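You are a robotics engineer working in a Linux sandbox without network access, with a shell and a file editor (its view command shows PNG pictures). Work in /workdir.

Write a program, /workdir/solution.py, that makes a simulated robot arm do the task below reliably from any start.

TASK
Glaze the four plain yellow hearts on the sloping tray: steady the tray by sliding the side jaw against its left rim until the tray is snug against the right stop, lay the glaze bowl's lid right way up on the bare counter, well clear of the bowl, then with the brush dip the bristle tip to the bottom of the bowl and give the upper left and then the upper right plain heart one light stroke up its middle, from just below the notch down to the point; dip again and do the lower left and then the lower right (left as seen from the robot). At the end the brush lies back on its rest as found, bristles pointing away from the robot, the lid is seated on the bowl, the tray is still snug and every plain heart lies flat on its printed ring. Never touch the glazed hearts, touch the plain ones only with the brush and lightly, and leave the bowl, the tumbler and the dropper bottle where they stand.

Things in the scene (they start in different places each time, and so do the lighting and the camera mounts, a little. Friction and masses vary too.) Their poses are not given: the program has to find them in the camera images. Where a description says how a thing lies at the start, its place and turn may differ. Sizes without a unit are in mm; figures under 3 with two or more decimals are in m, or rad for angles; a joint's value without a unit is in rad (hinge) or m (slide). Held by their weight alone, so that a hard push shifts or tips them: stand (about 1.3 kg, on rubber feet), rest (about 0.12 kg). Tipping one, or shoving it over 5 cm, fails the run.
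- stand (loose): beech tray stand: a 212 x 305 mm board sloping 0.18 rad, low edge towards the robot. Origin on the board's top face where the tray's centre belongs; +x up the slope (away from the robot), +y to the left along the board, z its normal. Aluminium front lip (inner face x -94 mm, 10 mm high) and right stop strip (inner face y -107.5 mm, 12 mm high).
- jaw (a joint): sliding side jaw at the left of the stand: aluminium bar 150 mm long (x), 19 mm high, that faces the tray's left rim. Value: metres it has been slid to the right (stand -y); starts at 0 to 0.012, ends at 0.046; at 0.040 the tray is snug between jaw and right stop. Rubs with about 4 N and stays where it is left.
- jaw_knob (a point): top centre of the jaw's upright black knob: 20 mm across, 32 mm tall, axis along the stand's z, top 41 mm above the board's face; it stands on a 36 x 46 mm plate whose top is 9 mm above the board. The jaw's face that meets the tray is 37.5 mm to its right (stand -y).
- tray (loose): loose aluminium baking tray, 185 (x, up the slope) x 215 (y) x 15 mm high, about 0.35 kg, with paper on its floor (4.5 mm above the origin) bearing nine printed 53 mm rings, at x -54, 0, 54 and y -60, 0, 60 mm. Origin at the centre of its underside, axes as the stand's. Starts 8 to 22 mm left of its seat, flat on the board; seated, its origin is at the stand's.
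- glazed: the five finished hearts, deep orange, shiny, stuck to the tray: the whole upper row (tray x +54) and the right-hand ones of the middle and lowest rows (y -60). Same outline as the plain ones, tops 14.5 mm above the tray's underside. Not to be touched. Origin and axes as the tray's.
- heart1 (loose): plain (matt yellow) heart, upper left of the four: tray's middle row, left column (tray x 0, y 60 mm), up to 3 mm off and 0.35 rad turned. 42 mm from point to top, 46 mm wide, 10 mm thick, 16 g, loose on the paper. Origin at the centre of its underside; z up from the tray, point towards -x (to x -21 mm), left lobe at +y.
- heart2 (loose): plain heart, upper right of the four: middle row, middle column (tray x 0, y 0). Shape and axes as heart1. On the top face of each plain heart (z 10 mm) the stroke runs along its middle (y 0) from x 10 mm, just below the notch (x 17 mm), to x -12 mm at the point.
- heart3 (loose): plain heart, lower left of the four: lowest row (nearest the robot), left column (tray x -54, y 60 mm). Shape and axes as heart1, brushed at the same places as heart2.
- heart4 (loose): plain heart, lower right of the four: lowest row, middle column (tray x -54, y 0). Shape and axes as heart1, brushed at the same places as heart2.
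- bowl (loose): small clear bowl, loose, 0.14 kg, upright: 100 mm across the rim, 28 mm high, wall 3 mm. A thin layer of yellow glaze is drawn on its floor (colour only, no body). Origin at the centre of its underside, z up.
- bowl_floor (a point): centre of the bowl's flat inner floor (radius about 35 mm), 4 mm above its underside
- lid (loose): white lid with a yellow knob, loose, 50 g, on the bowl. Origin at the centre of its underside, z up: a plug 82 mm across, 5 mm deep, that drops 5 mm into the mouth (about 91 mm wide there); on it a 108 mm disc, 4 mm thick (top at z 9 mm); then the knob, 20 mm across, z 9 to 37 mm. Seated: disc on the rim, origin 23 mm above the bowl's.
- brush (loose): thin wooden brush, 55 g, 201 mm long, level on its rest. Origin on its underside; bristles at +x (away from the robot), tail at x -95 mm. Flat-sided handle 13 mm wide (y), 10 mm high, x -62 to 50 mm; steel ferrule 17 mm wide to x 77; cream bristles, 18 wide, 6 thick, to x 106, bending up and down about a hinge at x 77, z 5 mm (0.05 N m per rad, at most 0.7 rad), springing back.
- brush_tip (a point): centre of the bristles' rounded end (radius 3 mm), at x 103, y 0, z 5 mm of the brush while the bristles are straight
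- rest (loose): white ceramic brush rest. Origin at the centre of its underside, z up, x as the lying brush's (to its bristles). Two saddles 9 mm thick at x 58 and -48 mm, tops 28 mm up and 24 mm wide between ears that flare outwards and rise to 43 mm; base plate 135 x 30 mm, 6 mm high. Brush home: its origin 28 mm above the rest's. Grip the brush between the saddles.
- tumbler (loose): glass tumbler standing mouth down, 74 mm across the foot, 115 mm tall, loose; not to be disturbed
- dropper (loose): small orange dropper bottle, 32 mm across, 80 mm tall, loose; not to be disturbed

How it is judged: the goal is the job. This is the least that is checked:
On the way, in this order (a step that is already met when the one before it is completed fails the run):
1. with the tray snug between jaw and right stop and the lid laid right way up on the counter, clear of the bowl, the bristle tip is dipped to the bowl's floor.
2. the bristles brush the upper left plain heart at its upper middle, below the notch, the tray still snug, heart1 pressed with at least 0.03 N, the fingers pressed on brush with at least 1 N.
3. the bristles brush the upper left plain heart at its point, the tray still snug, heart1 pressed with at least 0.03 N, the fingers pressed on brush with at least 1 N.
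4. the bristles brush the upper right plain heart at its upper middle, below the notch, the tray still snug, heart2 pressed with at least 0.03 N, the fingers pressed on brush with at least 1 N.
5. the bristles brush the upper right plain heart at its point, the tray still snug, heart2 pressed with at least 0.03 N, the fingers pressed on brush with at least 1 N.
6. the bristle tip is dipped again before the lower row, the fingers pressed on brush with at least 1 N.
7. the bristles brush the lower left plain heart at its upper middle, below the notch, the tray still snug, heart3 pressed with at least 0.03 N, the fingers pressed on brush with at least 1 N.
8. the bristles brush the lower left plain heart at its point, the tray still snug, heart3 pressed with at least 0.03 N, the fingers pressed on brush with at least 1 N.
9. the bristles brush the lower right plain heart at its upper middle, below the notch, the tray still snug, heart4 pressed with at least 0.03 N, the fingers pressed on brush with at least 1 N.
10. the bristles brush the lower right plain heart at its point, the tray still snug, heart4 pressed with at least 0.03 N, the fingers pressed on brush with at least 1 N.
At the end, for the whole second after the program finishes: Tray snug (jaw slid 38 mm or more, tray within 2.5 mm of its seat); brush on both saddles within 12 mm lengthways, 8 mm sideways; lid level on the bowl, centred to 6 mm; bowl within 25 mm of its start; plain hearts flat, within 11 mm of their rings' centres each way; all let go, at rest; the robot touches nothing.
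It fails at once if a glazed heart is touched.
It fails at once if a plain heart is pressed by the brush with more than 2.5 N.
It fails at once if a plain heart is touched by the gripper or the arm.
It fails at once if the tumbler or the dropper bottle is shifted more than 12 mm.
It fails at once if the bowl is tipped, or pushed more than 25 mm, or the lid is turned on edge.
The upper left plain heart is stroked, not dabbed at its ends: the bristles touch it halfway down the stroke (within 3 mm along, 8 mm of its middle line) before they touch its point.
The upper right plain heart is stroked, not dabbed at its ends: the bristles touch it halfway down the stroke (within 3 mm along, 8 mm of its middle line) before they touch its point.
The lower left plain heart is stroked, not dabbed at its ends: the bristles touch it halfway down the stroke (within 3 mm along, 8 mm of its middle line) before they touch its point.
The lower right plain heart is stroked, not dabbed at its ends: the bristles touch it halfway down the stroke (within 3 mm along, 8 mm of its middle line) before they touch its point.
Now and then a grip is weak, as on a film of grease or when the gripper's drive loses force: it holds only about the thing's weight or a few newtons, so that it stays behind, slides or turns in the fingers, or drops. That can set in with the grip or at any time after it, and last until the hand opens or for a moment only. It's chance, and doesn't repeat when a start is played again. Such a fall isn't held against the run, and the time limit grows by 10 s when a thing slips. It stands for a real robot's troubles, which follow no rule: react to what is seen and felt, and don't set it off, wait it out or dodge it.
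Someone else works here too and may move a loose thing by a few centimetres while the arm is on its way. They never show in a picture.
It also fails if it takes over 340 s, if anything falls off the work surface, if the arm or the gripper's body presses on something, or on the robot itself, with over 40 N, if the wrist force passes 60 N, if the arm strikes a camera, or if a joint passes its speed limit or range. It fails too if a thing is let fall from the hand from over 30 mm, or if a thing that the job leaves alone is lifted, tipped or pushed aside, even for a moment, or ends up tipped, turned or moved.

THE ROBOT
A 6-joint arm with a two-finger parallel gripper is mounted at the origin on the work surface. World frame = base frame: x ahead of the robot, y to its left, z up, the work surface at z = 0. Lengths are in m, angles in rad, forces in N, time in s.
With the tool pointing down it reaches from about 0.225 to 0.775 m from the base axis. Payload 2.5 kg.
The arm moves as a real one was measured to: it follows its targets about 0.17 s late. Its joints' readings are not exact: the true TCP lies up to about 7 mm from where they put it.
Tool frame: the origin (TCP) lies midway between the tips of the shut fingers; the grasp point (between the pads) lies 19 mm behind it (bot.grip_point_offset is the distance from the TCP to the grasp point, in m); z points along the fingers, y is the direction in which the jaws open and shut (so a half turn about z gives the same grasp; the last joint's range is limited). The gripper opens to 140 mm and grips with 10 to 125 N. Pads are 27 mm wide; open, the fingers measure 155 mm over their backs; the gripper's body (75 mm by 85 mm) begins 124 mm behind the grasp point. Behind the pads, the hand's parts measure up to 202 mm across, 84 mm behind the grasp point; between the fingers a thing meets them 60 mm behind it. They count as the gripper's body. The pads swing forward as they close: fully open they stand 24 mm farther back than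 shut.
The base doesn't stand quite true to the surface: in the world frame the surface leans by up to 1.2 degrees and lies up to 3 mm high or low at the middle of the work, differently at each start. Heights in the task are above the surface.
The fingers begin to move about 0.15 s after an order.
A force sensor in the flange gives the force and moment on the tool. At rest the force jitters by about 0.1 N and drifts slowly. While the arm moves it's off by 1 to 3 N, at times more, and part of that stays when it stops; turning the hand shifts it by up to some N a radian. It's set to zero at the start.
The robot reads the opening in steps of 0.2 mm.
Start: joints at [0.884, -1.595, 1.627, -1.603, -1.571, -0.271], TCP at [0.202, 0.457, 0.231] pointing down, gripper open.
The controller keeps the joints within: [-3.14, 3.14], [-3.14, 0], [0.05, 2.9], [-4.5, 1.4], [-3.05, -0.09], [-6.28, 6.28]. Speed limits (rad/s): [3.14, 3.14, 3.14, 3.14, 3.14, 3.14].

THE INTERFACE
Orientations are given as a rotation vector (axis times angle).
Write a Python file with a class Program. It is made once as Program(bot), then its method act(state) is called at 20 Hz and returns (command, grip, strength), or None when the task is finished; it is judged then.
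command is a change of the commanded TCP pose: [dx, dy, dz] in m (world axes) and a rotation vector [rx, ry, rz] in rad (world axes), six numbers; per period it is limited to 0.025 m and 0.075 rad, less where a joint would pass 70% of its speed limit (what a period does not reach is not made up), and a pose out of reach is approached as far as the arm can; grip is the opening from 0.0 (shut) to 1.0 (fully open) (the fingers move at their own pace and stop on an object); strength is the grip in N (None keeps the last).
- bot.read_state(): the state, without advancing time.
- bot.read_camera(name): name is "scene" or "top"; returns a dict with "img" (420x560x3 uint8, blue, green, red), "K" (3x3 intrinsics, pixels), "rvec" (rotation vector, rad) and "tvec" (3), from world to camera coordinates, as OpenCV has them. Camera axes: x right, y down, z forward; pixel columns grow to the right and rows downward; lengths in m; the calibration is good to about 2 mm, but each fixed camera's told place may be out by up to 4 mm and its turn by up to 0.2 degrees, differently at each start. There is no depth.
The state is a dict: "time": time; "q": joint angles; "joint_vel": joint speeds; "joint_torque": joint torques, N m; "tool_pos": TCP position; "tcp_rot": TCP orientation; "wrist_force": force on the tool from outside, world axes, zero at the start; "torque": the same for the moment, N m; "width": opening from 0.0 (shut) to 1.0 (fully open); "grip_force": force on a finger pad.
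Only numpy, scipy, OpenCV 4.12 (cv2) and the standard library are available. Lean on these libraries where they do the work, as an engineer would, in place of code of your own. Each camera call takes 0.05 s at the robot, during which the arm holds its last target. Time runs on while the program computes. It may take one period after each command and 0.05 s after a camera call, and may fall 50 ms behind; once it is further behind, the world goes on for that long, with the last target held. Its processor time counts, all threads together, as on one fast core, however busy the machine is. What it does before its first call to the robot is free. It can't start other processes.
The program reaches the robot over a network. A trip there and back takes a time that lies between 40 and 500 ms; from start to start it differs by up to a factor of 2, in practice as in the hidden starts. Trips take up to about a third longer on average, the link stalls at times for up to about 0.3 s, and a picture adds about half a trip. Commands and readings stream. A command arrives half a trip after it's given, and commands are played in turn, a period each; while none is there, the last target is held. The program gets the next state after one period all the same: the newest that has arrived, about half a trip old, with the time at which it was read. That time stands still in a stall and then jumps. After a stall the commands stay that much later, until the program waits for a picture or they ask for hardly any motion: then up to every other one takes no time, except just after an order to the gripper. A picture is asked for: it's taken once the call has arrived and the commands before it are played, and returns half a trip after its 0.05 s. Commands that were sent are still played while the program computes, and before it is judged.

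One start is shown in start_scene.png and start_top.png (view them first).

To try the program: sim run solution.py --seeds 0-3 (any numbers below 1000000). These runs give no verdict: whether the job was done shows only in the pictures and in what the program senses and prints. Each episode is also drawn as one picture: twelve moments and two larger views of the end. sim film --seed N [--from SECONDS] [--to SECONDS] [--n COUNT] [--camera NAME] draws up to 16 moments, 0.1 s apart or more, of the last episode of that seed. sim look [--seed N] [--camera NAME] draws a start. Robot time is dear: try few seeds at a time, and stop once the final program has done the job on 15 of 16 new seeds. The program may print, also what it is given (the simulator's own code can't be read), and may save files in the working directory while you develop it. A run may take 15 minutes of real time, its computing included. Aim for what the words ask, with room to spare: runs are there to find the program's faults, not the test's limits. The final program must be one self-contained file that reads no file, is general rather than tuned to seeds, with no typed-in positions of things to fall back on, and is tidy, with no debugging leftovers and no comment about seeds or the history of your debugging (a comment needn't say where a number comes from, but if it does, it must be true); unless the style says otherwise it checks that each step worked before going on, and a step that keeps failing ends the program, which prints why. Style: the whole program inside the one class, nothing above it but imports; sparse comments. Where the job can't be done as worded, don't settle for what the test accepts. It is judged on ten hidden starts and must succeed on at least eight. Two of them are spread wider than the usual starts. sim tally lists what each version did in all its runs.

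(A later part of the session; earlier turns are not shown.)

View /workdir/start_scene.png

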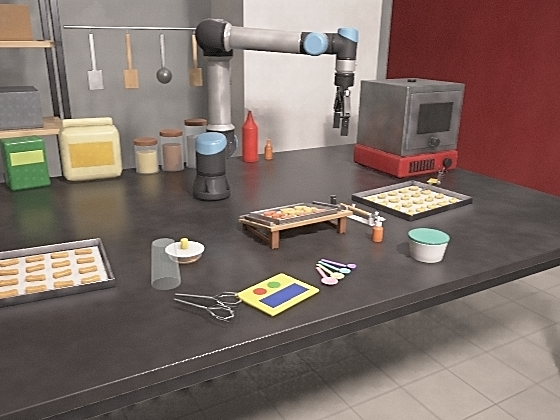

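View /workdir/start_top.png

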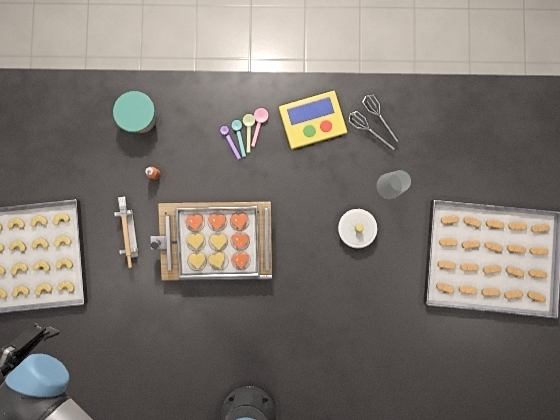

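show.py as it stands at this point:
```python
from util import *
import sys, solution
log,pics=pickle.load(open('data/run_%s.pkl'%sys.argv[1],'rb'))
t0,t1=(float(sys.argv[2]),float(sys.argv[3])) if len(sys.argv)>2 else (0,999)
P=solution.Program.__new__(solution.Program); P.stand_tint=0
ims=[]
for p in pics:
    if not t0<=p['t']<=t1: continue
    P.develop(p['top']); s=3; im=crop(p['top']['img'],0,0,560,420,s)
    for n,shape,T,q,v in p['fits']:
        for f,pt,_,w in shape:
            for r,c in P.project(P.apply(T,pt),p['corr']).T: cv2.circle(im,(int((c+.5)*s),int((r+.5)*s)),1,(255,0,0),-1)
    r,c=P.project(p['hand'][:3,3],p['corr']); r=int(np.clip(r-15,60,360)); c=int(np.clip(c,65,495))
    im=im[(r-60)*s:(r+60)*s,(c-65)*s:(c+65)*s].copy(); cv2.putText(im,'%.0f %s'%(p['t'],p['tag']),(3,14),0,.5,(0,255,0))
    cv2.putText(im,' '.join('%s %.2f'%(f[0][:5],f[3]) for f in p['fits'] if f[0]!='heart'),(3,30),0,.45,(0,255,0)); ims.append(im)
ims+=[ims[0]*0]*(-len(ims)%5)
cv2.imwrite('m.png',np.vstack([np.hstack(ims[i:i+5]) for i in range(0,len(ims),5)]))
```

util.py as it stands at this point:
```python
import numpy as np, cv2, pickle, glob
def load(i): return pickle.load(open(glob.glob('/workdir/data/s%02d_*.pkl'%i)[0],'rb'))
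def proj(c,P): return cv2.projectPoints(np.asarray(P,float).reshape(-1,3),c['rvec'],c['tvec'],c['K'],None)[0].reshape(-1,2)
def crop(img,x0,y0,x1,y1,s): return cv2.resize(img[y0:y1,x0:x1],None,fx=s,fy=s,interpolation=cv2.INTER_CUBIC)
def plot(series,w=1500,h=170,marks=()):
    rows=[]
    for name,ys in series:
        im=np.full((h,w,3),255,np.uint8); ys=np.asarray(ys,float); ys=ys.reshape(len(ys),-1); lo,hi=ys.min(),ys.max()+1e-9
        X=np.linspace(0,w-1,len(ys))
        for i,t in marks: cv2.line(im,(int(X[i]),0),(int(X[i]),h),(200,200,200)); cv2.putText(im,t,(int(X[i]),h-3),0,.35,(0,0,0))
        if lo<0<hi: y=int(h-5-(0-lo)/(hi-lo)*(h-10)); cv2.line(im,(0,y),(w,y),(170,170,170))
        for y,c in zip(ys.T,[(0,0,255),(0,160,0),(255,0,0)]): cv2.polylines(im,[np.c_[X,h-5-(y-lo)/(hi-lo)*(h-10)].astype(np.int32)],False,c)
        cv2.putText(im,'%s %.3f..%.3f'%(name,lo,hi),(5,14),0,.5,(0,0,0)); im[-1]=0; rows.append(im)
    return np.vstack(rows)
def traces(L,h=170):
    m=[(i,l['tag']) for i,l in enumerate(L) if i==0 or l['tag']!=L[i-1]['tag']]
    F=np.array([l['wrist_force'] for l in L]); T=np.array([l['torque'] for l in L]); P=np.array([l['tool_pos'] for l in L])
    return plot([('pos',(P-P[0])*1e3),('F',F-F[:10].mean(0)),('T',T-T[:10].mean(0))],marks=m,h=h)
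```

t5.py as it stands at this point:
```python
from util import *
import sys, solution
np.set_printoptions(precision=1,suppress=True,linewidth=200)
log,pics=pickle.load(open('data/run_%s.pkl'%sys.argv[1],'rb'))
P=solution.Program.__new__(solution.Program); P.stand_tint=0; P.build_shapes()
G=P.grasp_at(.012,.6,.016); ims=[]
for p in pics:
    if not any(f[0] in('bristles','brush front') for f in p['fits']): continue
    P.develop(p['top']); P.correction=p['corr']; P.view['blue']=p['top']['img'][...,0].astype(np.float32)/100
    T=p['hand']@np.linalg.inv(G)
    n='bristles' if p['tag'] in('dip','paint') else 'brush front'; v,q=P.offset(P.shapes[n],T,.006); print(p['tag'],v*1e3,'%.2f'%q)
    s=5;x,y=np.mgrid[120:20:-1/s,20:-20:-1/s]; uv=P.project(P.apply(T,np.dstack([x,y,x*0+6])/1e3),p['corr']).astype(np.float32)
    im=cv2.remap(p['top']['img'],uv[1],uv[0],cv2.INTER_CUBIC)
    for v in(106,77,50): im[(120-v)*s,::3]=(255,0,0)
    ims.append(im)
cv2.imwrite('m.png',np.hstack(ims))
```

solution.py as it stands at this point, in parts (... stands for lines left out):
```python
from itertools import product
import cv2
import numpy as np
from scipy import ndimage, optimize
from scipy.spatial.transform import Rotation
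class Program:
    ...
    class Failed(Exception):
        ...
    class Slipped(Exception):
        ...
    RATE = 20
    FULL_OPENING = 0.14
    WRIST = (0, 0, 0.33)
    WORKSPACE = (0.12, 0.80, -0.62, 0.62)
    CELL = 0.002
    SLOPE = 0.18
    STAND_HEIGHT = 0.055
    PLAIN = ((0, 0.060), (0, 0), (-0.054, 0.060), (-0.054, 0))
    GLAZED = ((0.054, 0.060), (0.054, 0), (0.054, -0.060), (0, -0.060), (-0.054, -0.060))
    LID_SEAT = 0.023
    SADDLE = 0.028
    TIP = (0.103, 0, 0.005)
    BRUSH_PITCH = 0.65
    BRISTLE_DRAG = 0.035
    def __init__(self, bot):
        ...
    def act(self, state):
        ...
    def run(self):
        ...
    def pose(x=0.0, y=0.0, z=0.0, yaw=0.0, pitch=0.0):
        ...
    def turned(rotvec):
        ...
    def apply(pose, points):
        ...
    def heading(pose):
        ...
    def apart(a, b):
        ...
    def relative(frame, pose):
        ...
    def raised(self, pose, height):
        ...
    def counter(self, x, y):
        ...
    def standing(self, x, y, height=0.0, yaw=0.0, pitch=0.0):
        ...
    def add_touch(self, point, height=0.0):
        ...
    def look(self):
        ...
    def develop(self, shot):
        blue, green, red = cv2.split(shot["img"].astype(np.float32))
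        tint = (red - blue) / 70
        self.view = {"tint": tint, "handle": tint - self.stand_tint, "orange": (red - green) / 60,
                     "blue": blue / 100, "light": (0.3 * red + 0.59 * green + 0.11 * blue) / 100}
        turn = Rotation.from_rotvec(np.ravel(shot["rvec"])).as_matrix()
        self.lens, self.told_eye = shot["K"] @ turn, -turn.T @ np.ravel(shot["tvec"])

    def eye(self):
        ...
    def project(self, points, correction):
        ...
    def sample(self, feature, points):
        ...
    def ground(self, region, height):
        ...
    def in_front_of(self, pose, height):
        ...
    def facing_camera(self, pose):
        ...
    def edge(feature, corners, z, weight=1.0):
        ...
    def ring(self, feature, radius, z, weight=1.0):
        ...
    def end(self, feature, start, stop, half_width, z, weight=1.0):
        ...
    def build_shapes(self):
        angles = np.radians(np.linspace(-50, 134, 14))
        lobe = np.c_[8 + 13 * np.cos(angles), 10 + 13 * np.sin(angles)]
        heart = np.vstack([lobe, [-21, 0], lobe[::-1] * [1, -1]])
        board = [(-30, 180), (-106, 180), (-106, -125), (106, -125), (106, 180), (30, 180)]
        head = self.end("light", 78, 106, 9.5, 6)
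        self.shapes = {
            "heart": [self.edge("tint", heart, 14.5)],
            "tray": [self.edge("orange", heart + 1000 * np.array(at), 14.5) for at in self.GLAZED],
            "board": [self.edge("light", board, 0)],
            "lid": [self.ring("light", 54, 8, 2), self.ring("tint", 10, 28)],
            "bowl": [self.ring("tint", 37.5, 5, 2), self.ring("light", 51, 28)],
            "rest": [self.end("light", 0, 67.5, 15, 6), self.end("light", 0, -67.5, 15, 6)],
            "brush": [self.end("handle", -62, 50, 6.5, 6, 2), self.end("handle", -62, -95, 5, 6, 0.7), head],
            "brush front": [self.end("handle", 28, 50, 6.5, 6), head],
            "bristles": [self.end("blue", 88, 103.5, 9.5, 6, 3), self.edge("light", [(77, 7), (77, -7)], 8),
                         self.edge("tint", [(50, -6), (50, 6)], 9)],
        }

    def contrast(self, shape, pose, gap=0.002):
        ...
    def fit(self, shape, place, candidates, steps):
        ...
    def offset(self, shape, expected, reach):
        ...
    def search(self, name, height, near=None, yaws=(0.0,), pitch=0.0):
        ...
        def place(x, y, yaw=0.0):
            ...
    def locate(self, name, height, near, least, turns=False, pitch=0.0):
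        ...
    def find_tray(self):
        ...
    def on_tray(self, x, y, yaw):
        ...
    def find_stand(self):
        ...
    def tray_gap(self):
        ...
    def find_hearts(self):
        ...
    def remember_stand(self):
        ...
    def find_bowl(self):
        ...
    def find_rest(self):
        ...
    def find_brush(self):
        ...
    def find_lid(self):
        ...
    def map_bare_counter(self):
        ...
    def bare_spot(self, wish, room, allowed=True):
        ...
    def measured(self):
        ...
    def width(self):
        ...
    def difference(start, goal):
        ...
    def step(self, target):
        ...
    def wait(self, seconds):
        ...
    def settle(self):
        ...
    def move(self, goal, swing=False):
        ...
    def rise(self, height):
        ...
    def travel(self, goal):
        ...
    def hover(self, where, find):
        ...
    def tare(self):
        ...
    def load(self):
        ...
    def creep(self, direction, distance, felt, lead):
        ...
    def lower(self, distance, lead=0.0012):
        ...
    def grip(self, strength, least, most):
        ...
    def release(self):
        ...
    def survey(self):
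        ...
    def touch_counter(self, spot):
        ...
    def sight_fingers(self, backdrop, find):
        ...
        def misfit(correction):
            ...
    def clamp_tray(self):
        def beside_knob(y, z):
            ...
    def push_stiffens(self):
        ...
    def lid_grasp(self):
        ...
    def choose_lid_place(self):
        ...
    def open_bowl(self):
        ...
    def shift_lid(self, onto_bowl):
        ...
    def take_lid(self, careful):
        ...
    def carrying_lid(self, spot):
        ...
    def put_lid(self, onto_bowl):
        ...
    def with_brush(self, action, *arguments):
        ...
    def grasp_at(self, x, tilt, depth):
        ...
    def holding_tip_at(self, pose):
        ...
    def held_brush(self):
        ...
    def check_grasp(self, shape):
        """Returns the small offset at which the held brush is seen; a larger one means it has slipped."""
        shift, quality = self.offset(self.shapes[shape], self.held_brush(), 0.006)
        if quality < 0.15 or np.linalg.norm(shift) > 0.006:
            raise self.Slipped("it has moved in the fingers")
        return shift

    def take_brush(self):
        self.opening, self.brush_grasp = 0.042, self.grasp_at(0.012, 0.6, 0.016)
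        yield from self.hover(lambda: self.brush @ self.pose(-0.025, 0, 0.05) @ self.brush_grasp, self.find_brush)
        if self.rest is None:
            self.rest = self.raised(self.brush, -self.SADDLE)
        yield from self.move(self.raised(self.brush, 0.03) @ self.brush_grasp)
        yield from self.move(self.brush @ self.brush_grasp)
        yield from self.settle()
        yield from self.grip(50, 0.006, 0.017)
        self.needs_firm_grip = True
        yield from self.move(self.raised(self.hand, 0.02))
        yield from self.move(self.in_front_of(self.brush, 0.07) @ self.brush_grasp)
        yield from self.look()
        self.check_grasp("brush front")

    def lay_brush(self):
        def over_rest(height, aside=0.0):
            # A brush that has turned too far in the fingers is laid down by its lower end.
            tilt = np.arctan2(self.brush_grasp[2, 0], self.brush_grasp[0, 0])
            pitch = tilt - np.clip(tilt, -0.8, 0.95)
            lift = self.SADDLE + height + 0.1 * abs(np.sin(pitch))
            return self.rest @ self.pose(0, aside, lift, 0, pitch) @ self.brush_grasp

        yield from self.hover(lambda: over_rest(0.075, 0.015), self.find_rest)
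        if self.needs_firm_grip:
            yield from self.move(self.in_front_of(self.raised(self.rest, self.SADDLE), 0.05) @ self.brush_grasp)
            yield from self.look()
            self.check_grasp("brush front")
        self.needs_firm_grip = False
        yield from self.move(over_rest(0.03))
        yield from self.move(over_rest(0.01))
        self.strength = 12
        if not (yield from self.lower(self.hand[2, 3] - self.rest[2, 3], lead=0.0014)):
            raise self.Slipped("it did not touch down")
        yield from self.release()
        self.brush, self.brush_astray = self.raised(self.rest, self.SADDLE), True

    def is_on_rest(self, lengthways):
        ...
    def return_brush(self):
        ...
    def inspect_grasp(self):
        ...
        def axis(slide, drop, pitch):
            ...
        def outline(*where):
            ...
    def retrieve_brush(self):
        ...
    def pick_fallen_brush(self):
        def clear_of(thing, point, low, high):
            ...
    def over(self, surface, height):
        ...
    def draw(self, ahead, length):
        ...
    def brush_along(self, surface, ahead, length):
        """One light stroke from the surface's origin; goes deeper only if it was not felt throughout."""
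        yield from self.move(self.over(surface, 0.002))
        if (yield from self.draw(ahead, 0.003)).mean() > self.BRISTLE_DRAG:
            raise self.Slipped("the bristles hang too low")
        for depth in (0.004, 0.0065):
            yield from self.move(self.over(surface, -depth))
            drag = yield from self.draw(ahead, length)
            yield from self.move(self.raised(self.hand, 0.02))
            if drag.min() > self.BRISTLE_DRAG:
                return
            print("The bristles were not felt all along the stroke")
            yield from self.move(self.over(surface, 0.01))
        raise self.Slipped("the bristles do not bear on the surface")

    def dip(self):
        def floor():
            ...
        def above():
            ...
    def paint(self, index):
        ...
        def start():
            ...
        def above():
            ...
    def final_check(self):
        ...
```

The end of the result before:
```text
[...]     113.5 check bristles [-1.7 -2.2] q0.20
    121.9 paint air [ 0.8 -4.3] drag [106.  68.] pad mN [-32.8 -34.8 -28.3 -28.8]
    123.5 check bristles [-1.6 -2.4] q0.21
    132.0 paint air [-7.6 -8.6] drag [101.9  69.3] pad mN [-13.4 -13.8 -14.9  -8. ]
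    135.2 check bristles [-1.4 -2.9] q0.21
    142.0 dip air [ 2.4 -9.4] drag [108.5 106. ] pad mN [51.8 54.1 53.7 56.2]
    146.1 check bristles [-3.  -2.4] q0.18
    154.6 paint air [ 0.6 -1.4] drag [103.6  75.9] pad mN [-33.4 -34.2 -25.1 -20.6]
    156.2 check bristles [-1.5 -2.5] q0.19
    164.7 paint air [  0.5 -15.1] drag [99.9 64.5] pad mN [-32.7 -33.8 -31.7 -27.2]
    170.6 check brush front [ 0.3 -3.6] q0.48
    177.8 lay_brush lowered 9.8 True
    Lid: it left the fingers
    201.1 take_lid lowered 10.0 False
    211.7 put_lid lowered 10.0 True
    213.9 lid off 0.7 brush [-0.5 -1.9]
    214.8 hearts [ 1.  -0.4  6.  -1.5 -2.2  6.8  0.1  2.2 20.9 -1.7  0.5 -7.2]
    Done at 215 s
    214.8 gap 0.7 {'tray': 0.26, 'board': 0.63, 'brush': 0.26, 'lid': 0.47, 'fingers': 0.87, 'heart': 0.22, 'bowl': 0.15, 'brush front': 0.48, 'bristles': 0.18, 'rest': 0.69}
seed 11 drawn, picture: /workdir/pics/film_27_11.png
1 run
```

```bash
cd /workdir; python3 show.py 11 90 220; cp m.png m2.png; python3 t5.py 11 >/dev/null
```

View /workdir/m2.png

View /workdir/m.png

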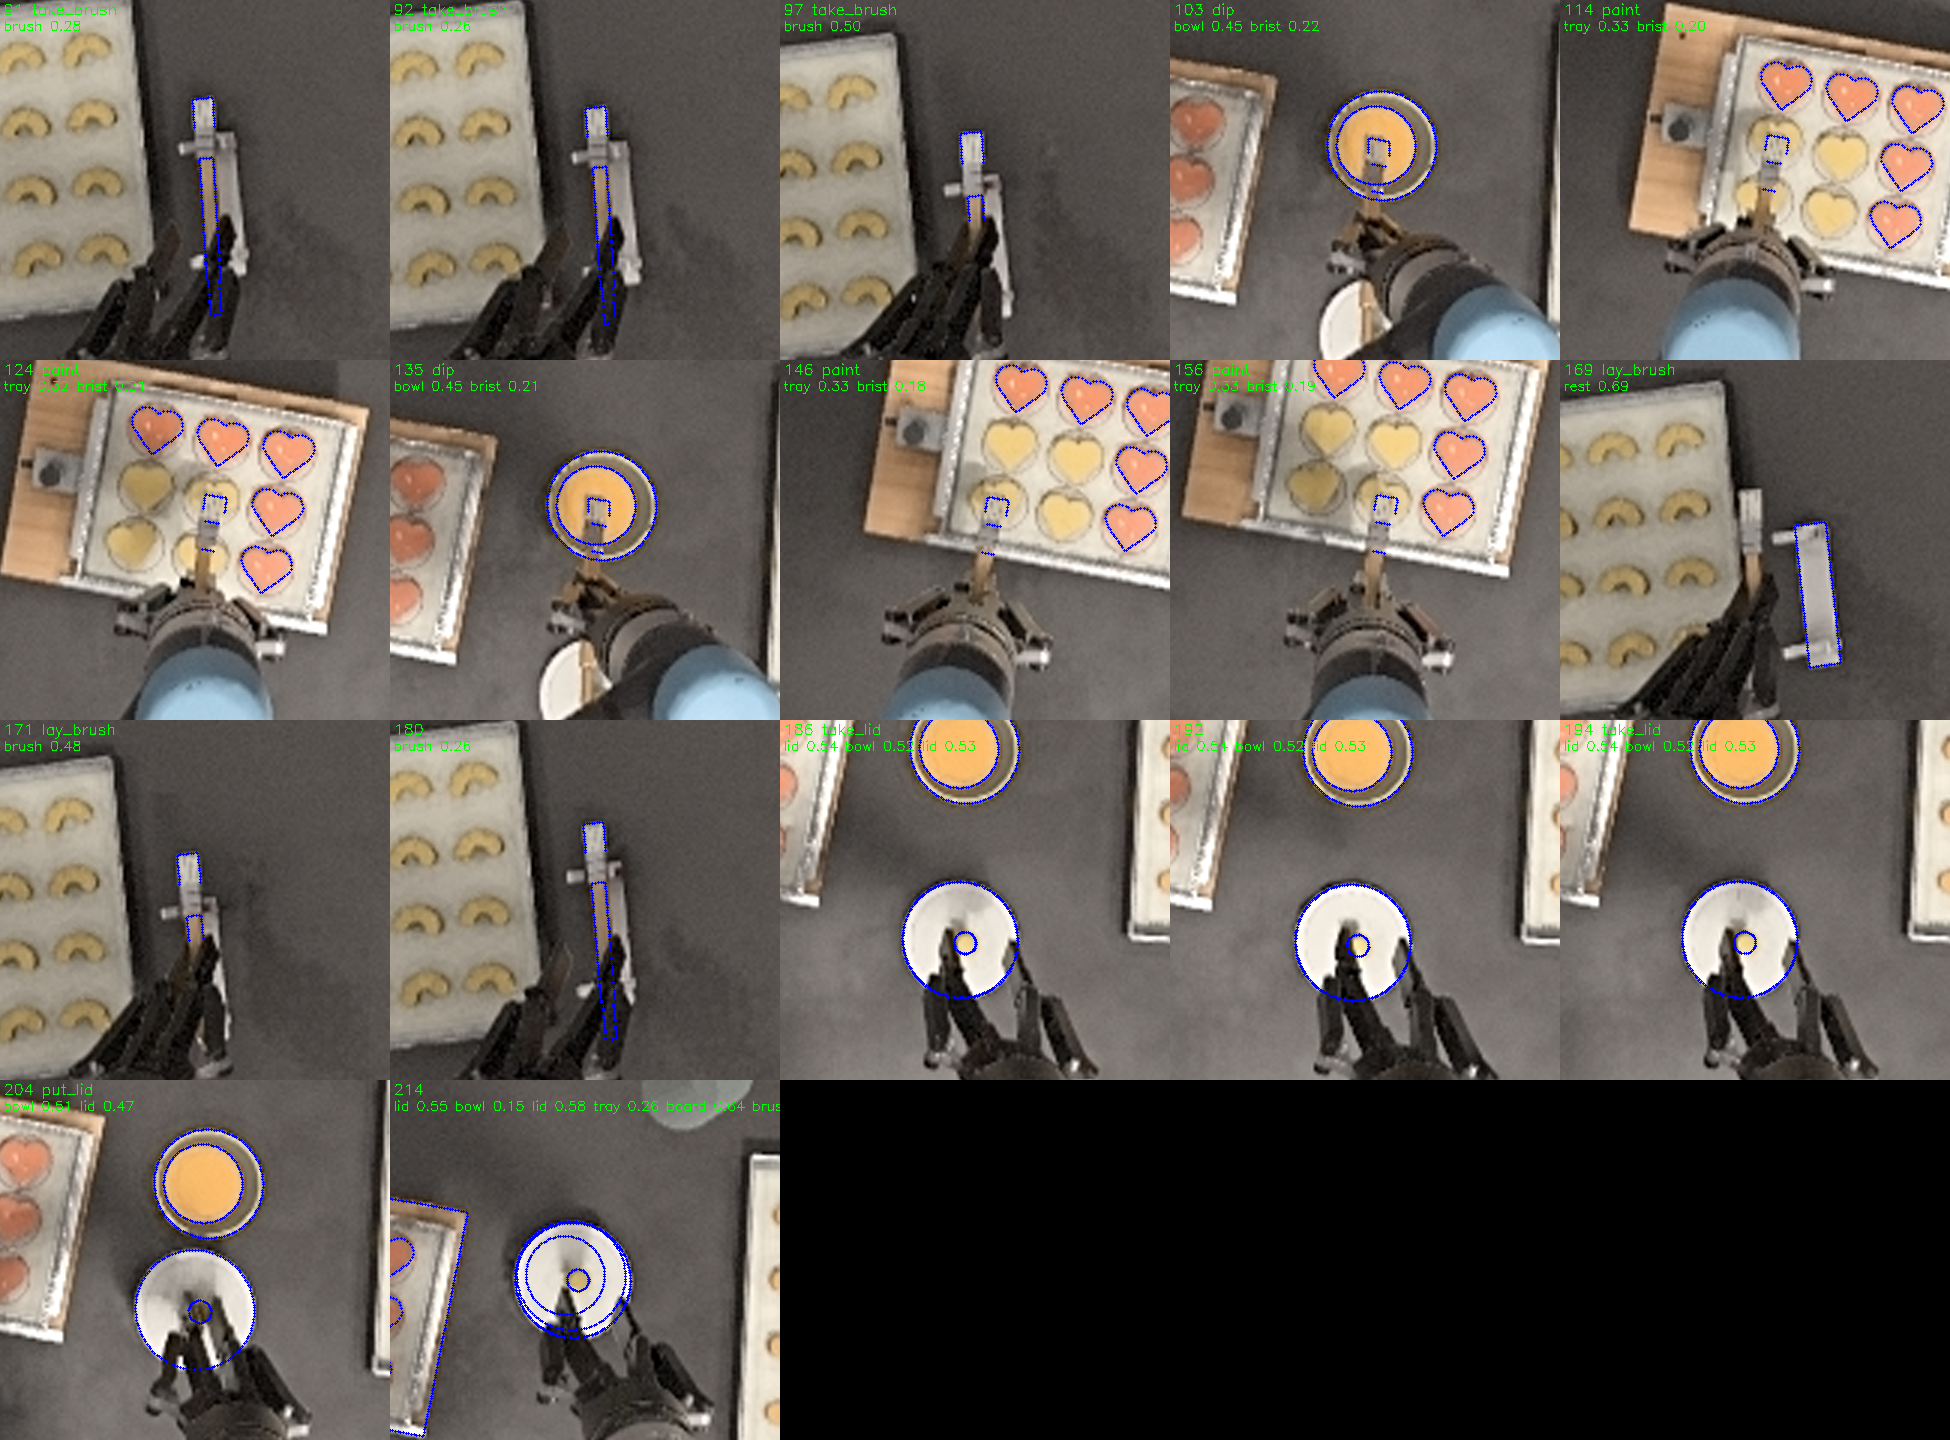

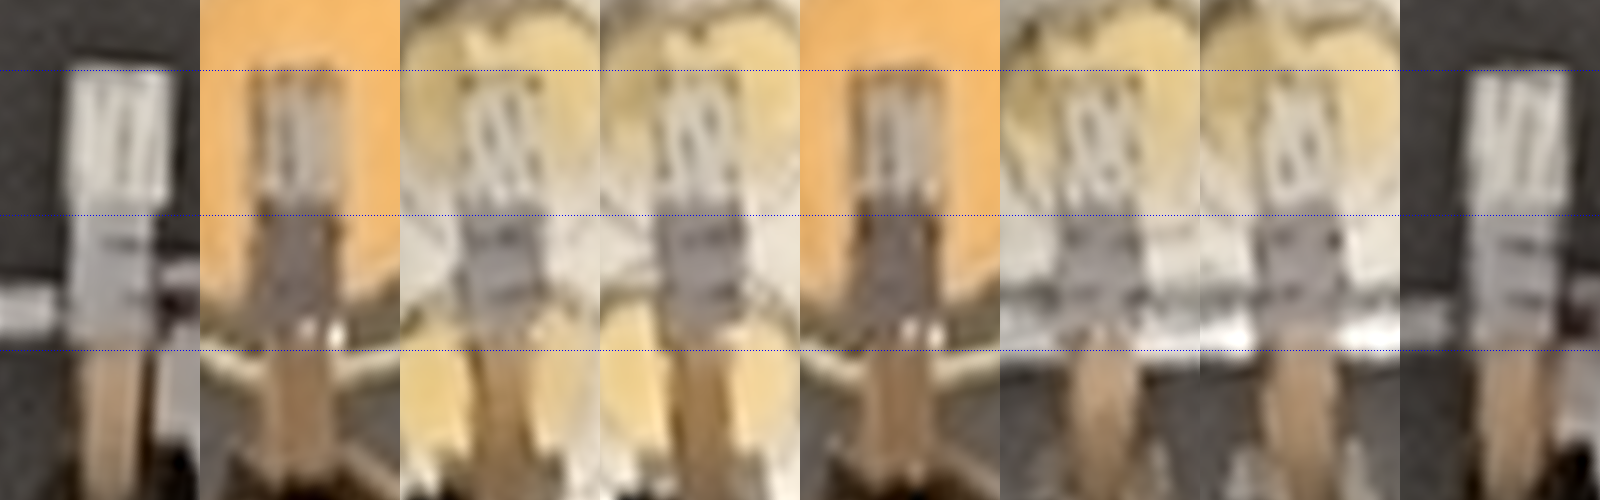

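```bash
cd /workdir; cat > t6.py <<'E'
from util import *
from scipy import optimize, ndimage
for i in range(16):
    d=load(i); c=d['top'][0]; g=np.mean([x['img'] for x in d['top']],(0,3)); K=c['K']
    g=ndimage.gaussian_filter(g,(.8,2)); dv=-np.gradient(g,axis=0)[50:95]; U=np.arange(5,555); j=dv[1:-1,U].argmax(0)+1
    a,b,e=dv[j-1,U],dv[j,U],dv[j+1,U]; V=50+j+.5*(a-e)/(a-2*b+e)
    x=(U-K[0,2])/K[0,0]; y=(V-K[1,2])/K[0,0]
    def f(p):
        s=1-p[0]*(x*x+y*y); return (y*s-p[1]-p[2]*x*s)*K[0,0]
    r=optimize.least_squares(f,[0,-.32,0],loss='cauchy',f_scale=.3); print(i,r.x.round(4),np.median(abs(r.fun)).round(2))
E
python3 t6.py
```

```text
0 [ 0.0013 -0.3219 -0.0022] 0.07
1 [-0.0035 -0.3103 -0.0192] 0.08
2 [ 0.0024 -0.3148  0.025 ] 0.08
3 [ 0.0149 -0.3328  0.022 ] 0.12
4 [-0.0018 -0.304   0.0108] 0.1
5 [-0.005  -0.3249 -0.0043] 0.05
6 [-0.0039 -0.3157  0.0086] 0.09
7 [-0.0066 -0.3186  0.0205] 0.11
8 [-0.006  -0.3226  0.0348] 0.11
9 [-0.0025 -0.3111 -0.0228] 0.08
10 [-0.0043 -0.3376  0.0317] 0.1
11 [-0.0054 -0.3086 -0.0134] 0.13
12 [ 0.0015 -0.3169  0.0132] 0.08
13 [ 0.0006 -0.3223 -0.0106] 0.08
14 [-0.0045 -0.3388  0.0217] 0.14
15 [ 1.000e-04 -3.225e-01  1.330e-02] 0.09
```

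```bash
cd /workdir; python3 - <<'E'
s=open('solution.py').read()
s=s.replace('self.end("blue", 88, 103.5, 9.5, 6, 3)','self.end("tint", 88, 104, 9.5, 6, -4)').replace('"blue": blue / 100, ','')
s=s.replace('''            self.check_grasp("brush front")
        self.needs_firm_grip = False
        yield from self.move(over_rest(0.03))
        yield from self.move(over_rest(0.01))
''','''            aim = self.pose(*-self.check_grasp("brush front"))
        self.needs_firm_grip = False
        yield from self.move(aim @ over_rest(0.03))
        yield from self.move(aim @ over_rest(0.01))
''').replace('''self.find_rest)
        if self.needs''','''self.find_rest)
        aim = np.eye(4)
        if self.needs''')
s=s.replace("np.linalg.norm(shift) > 0.006","np.linalg.norm(shift) > 0.0065")
s=s.replace('''self.over(surface, 0.002))
        if (yield from self.draw(ahead, 0.003)).mean() > self.BRISTLE_DRAG:''','''self.over(surface, 0.003))
        if (yield from self.draw(ahead, 0.003)).min() > self.BRISTLE_DRAG:''')
open('solution.py','w').write(s)
s=open('t5.py').read()
s=s.replace("print(p['tag'],v*1e3,'%.2f'%q)","print(p['tag'][:3],v*1e3,'%.2f'%q,end=' | ')")
open('t5.py','w').write(s)
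E
for s in 3 0 14 5 7 11; do python3 t5.py $s; echo; cp m.png c_$s.png; done; python3 -c "
import cv2,numpy as np
cv2.imwrite('m.png',np.vstack([cv2.imread('c_%d.png'%s)[:400,:1600] for s in (0,14,5,7)]))"; rm c_*.png
```

View /workdir/m.png

```text
tak [ 0.1 -2.1] 0.51 | dip [0.1 1.1] 0.37 | pai [-0.2 -0.2] 0.25 | pai [-0.8  0.9] 0.26 | dip [-0.1  1. ] 0.37 | pai [-0.4  0.5] 0.23 | pai [-0.7  1.1] 0.24 | lay [-0.3 -2.1] 0.51 | 
tak [ 1.2 -2. ] 0.49 | dip [1.  1.4] 0.31 | pai [ 0.9 -0.5] 0.26 | pai [ 1.5 -0. ] 0.24 | dip [0.7 1.3] 0.32 | pai [ 1.  -0.3] 0.25 | pai [1. 0.] 0.24 | lay [ 0.5 -2. ] 0.48 | 
tak [ 0.6 -1.8] 0.55 | dip [-3.   1.4] 0.31 | pai [ 1.3 -0.4] 0.28 | pai [ 1.7 -0.2] 0.28 | dip [-3.1  1.4] 0.32 | pai [1.4 0.1] 0.26 | pai [1.4 0.5] 0.24 | lay [ 0.6 -1.9] 0.55 | 
tak [ 0.8 -0.7] 0.53 | dip [2.4 1.4] 0.38 | pai [ 0.9 -0.9] 0.30 | pai [1.2 0.2] 0.31 | dip [2.6 1.4] 0.37 | pai [ 1.  -0.2] 0.30 | pai [ 1.3 -0.4] 0.28 | lay [ 0.5 -0.6] 0.51 | 
tak [ 0.  -1.6] 0.55 | dip [0.6 1.7] 0.39 | pai [-3.2 -1.2] 0.26 | pai [-3.3 -0.1] 0.23 | dip [0.7 1.6] 0.39 | pai [-2.9  2.2] 0.20 | pai [-3.8 -0.4] 0.25 | lay [-0.1 -1.7] 0.55 | 
tak [ 0.7 -3.6] 0.50 | dip [1.1 0.5] 0.34 | pai [ 0.9 -0.4] 0.23 | pai [1.3 0.1] 0.23 | dip [1.9 0.4] 0.33 | pai [ 1.  -0.5] 0.22 | pai [ 1.  -0.1] 0.21 | lay [ 0.3 -3.6] 0.48 |
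```

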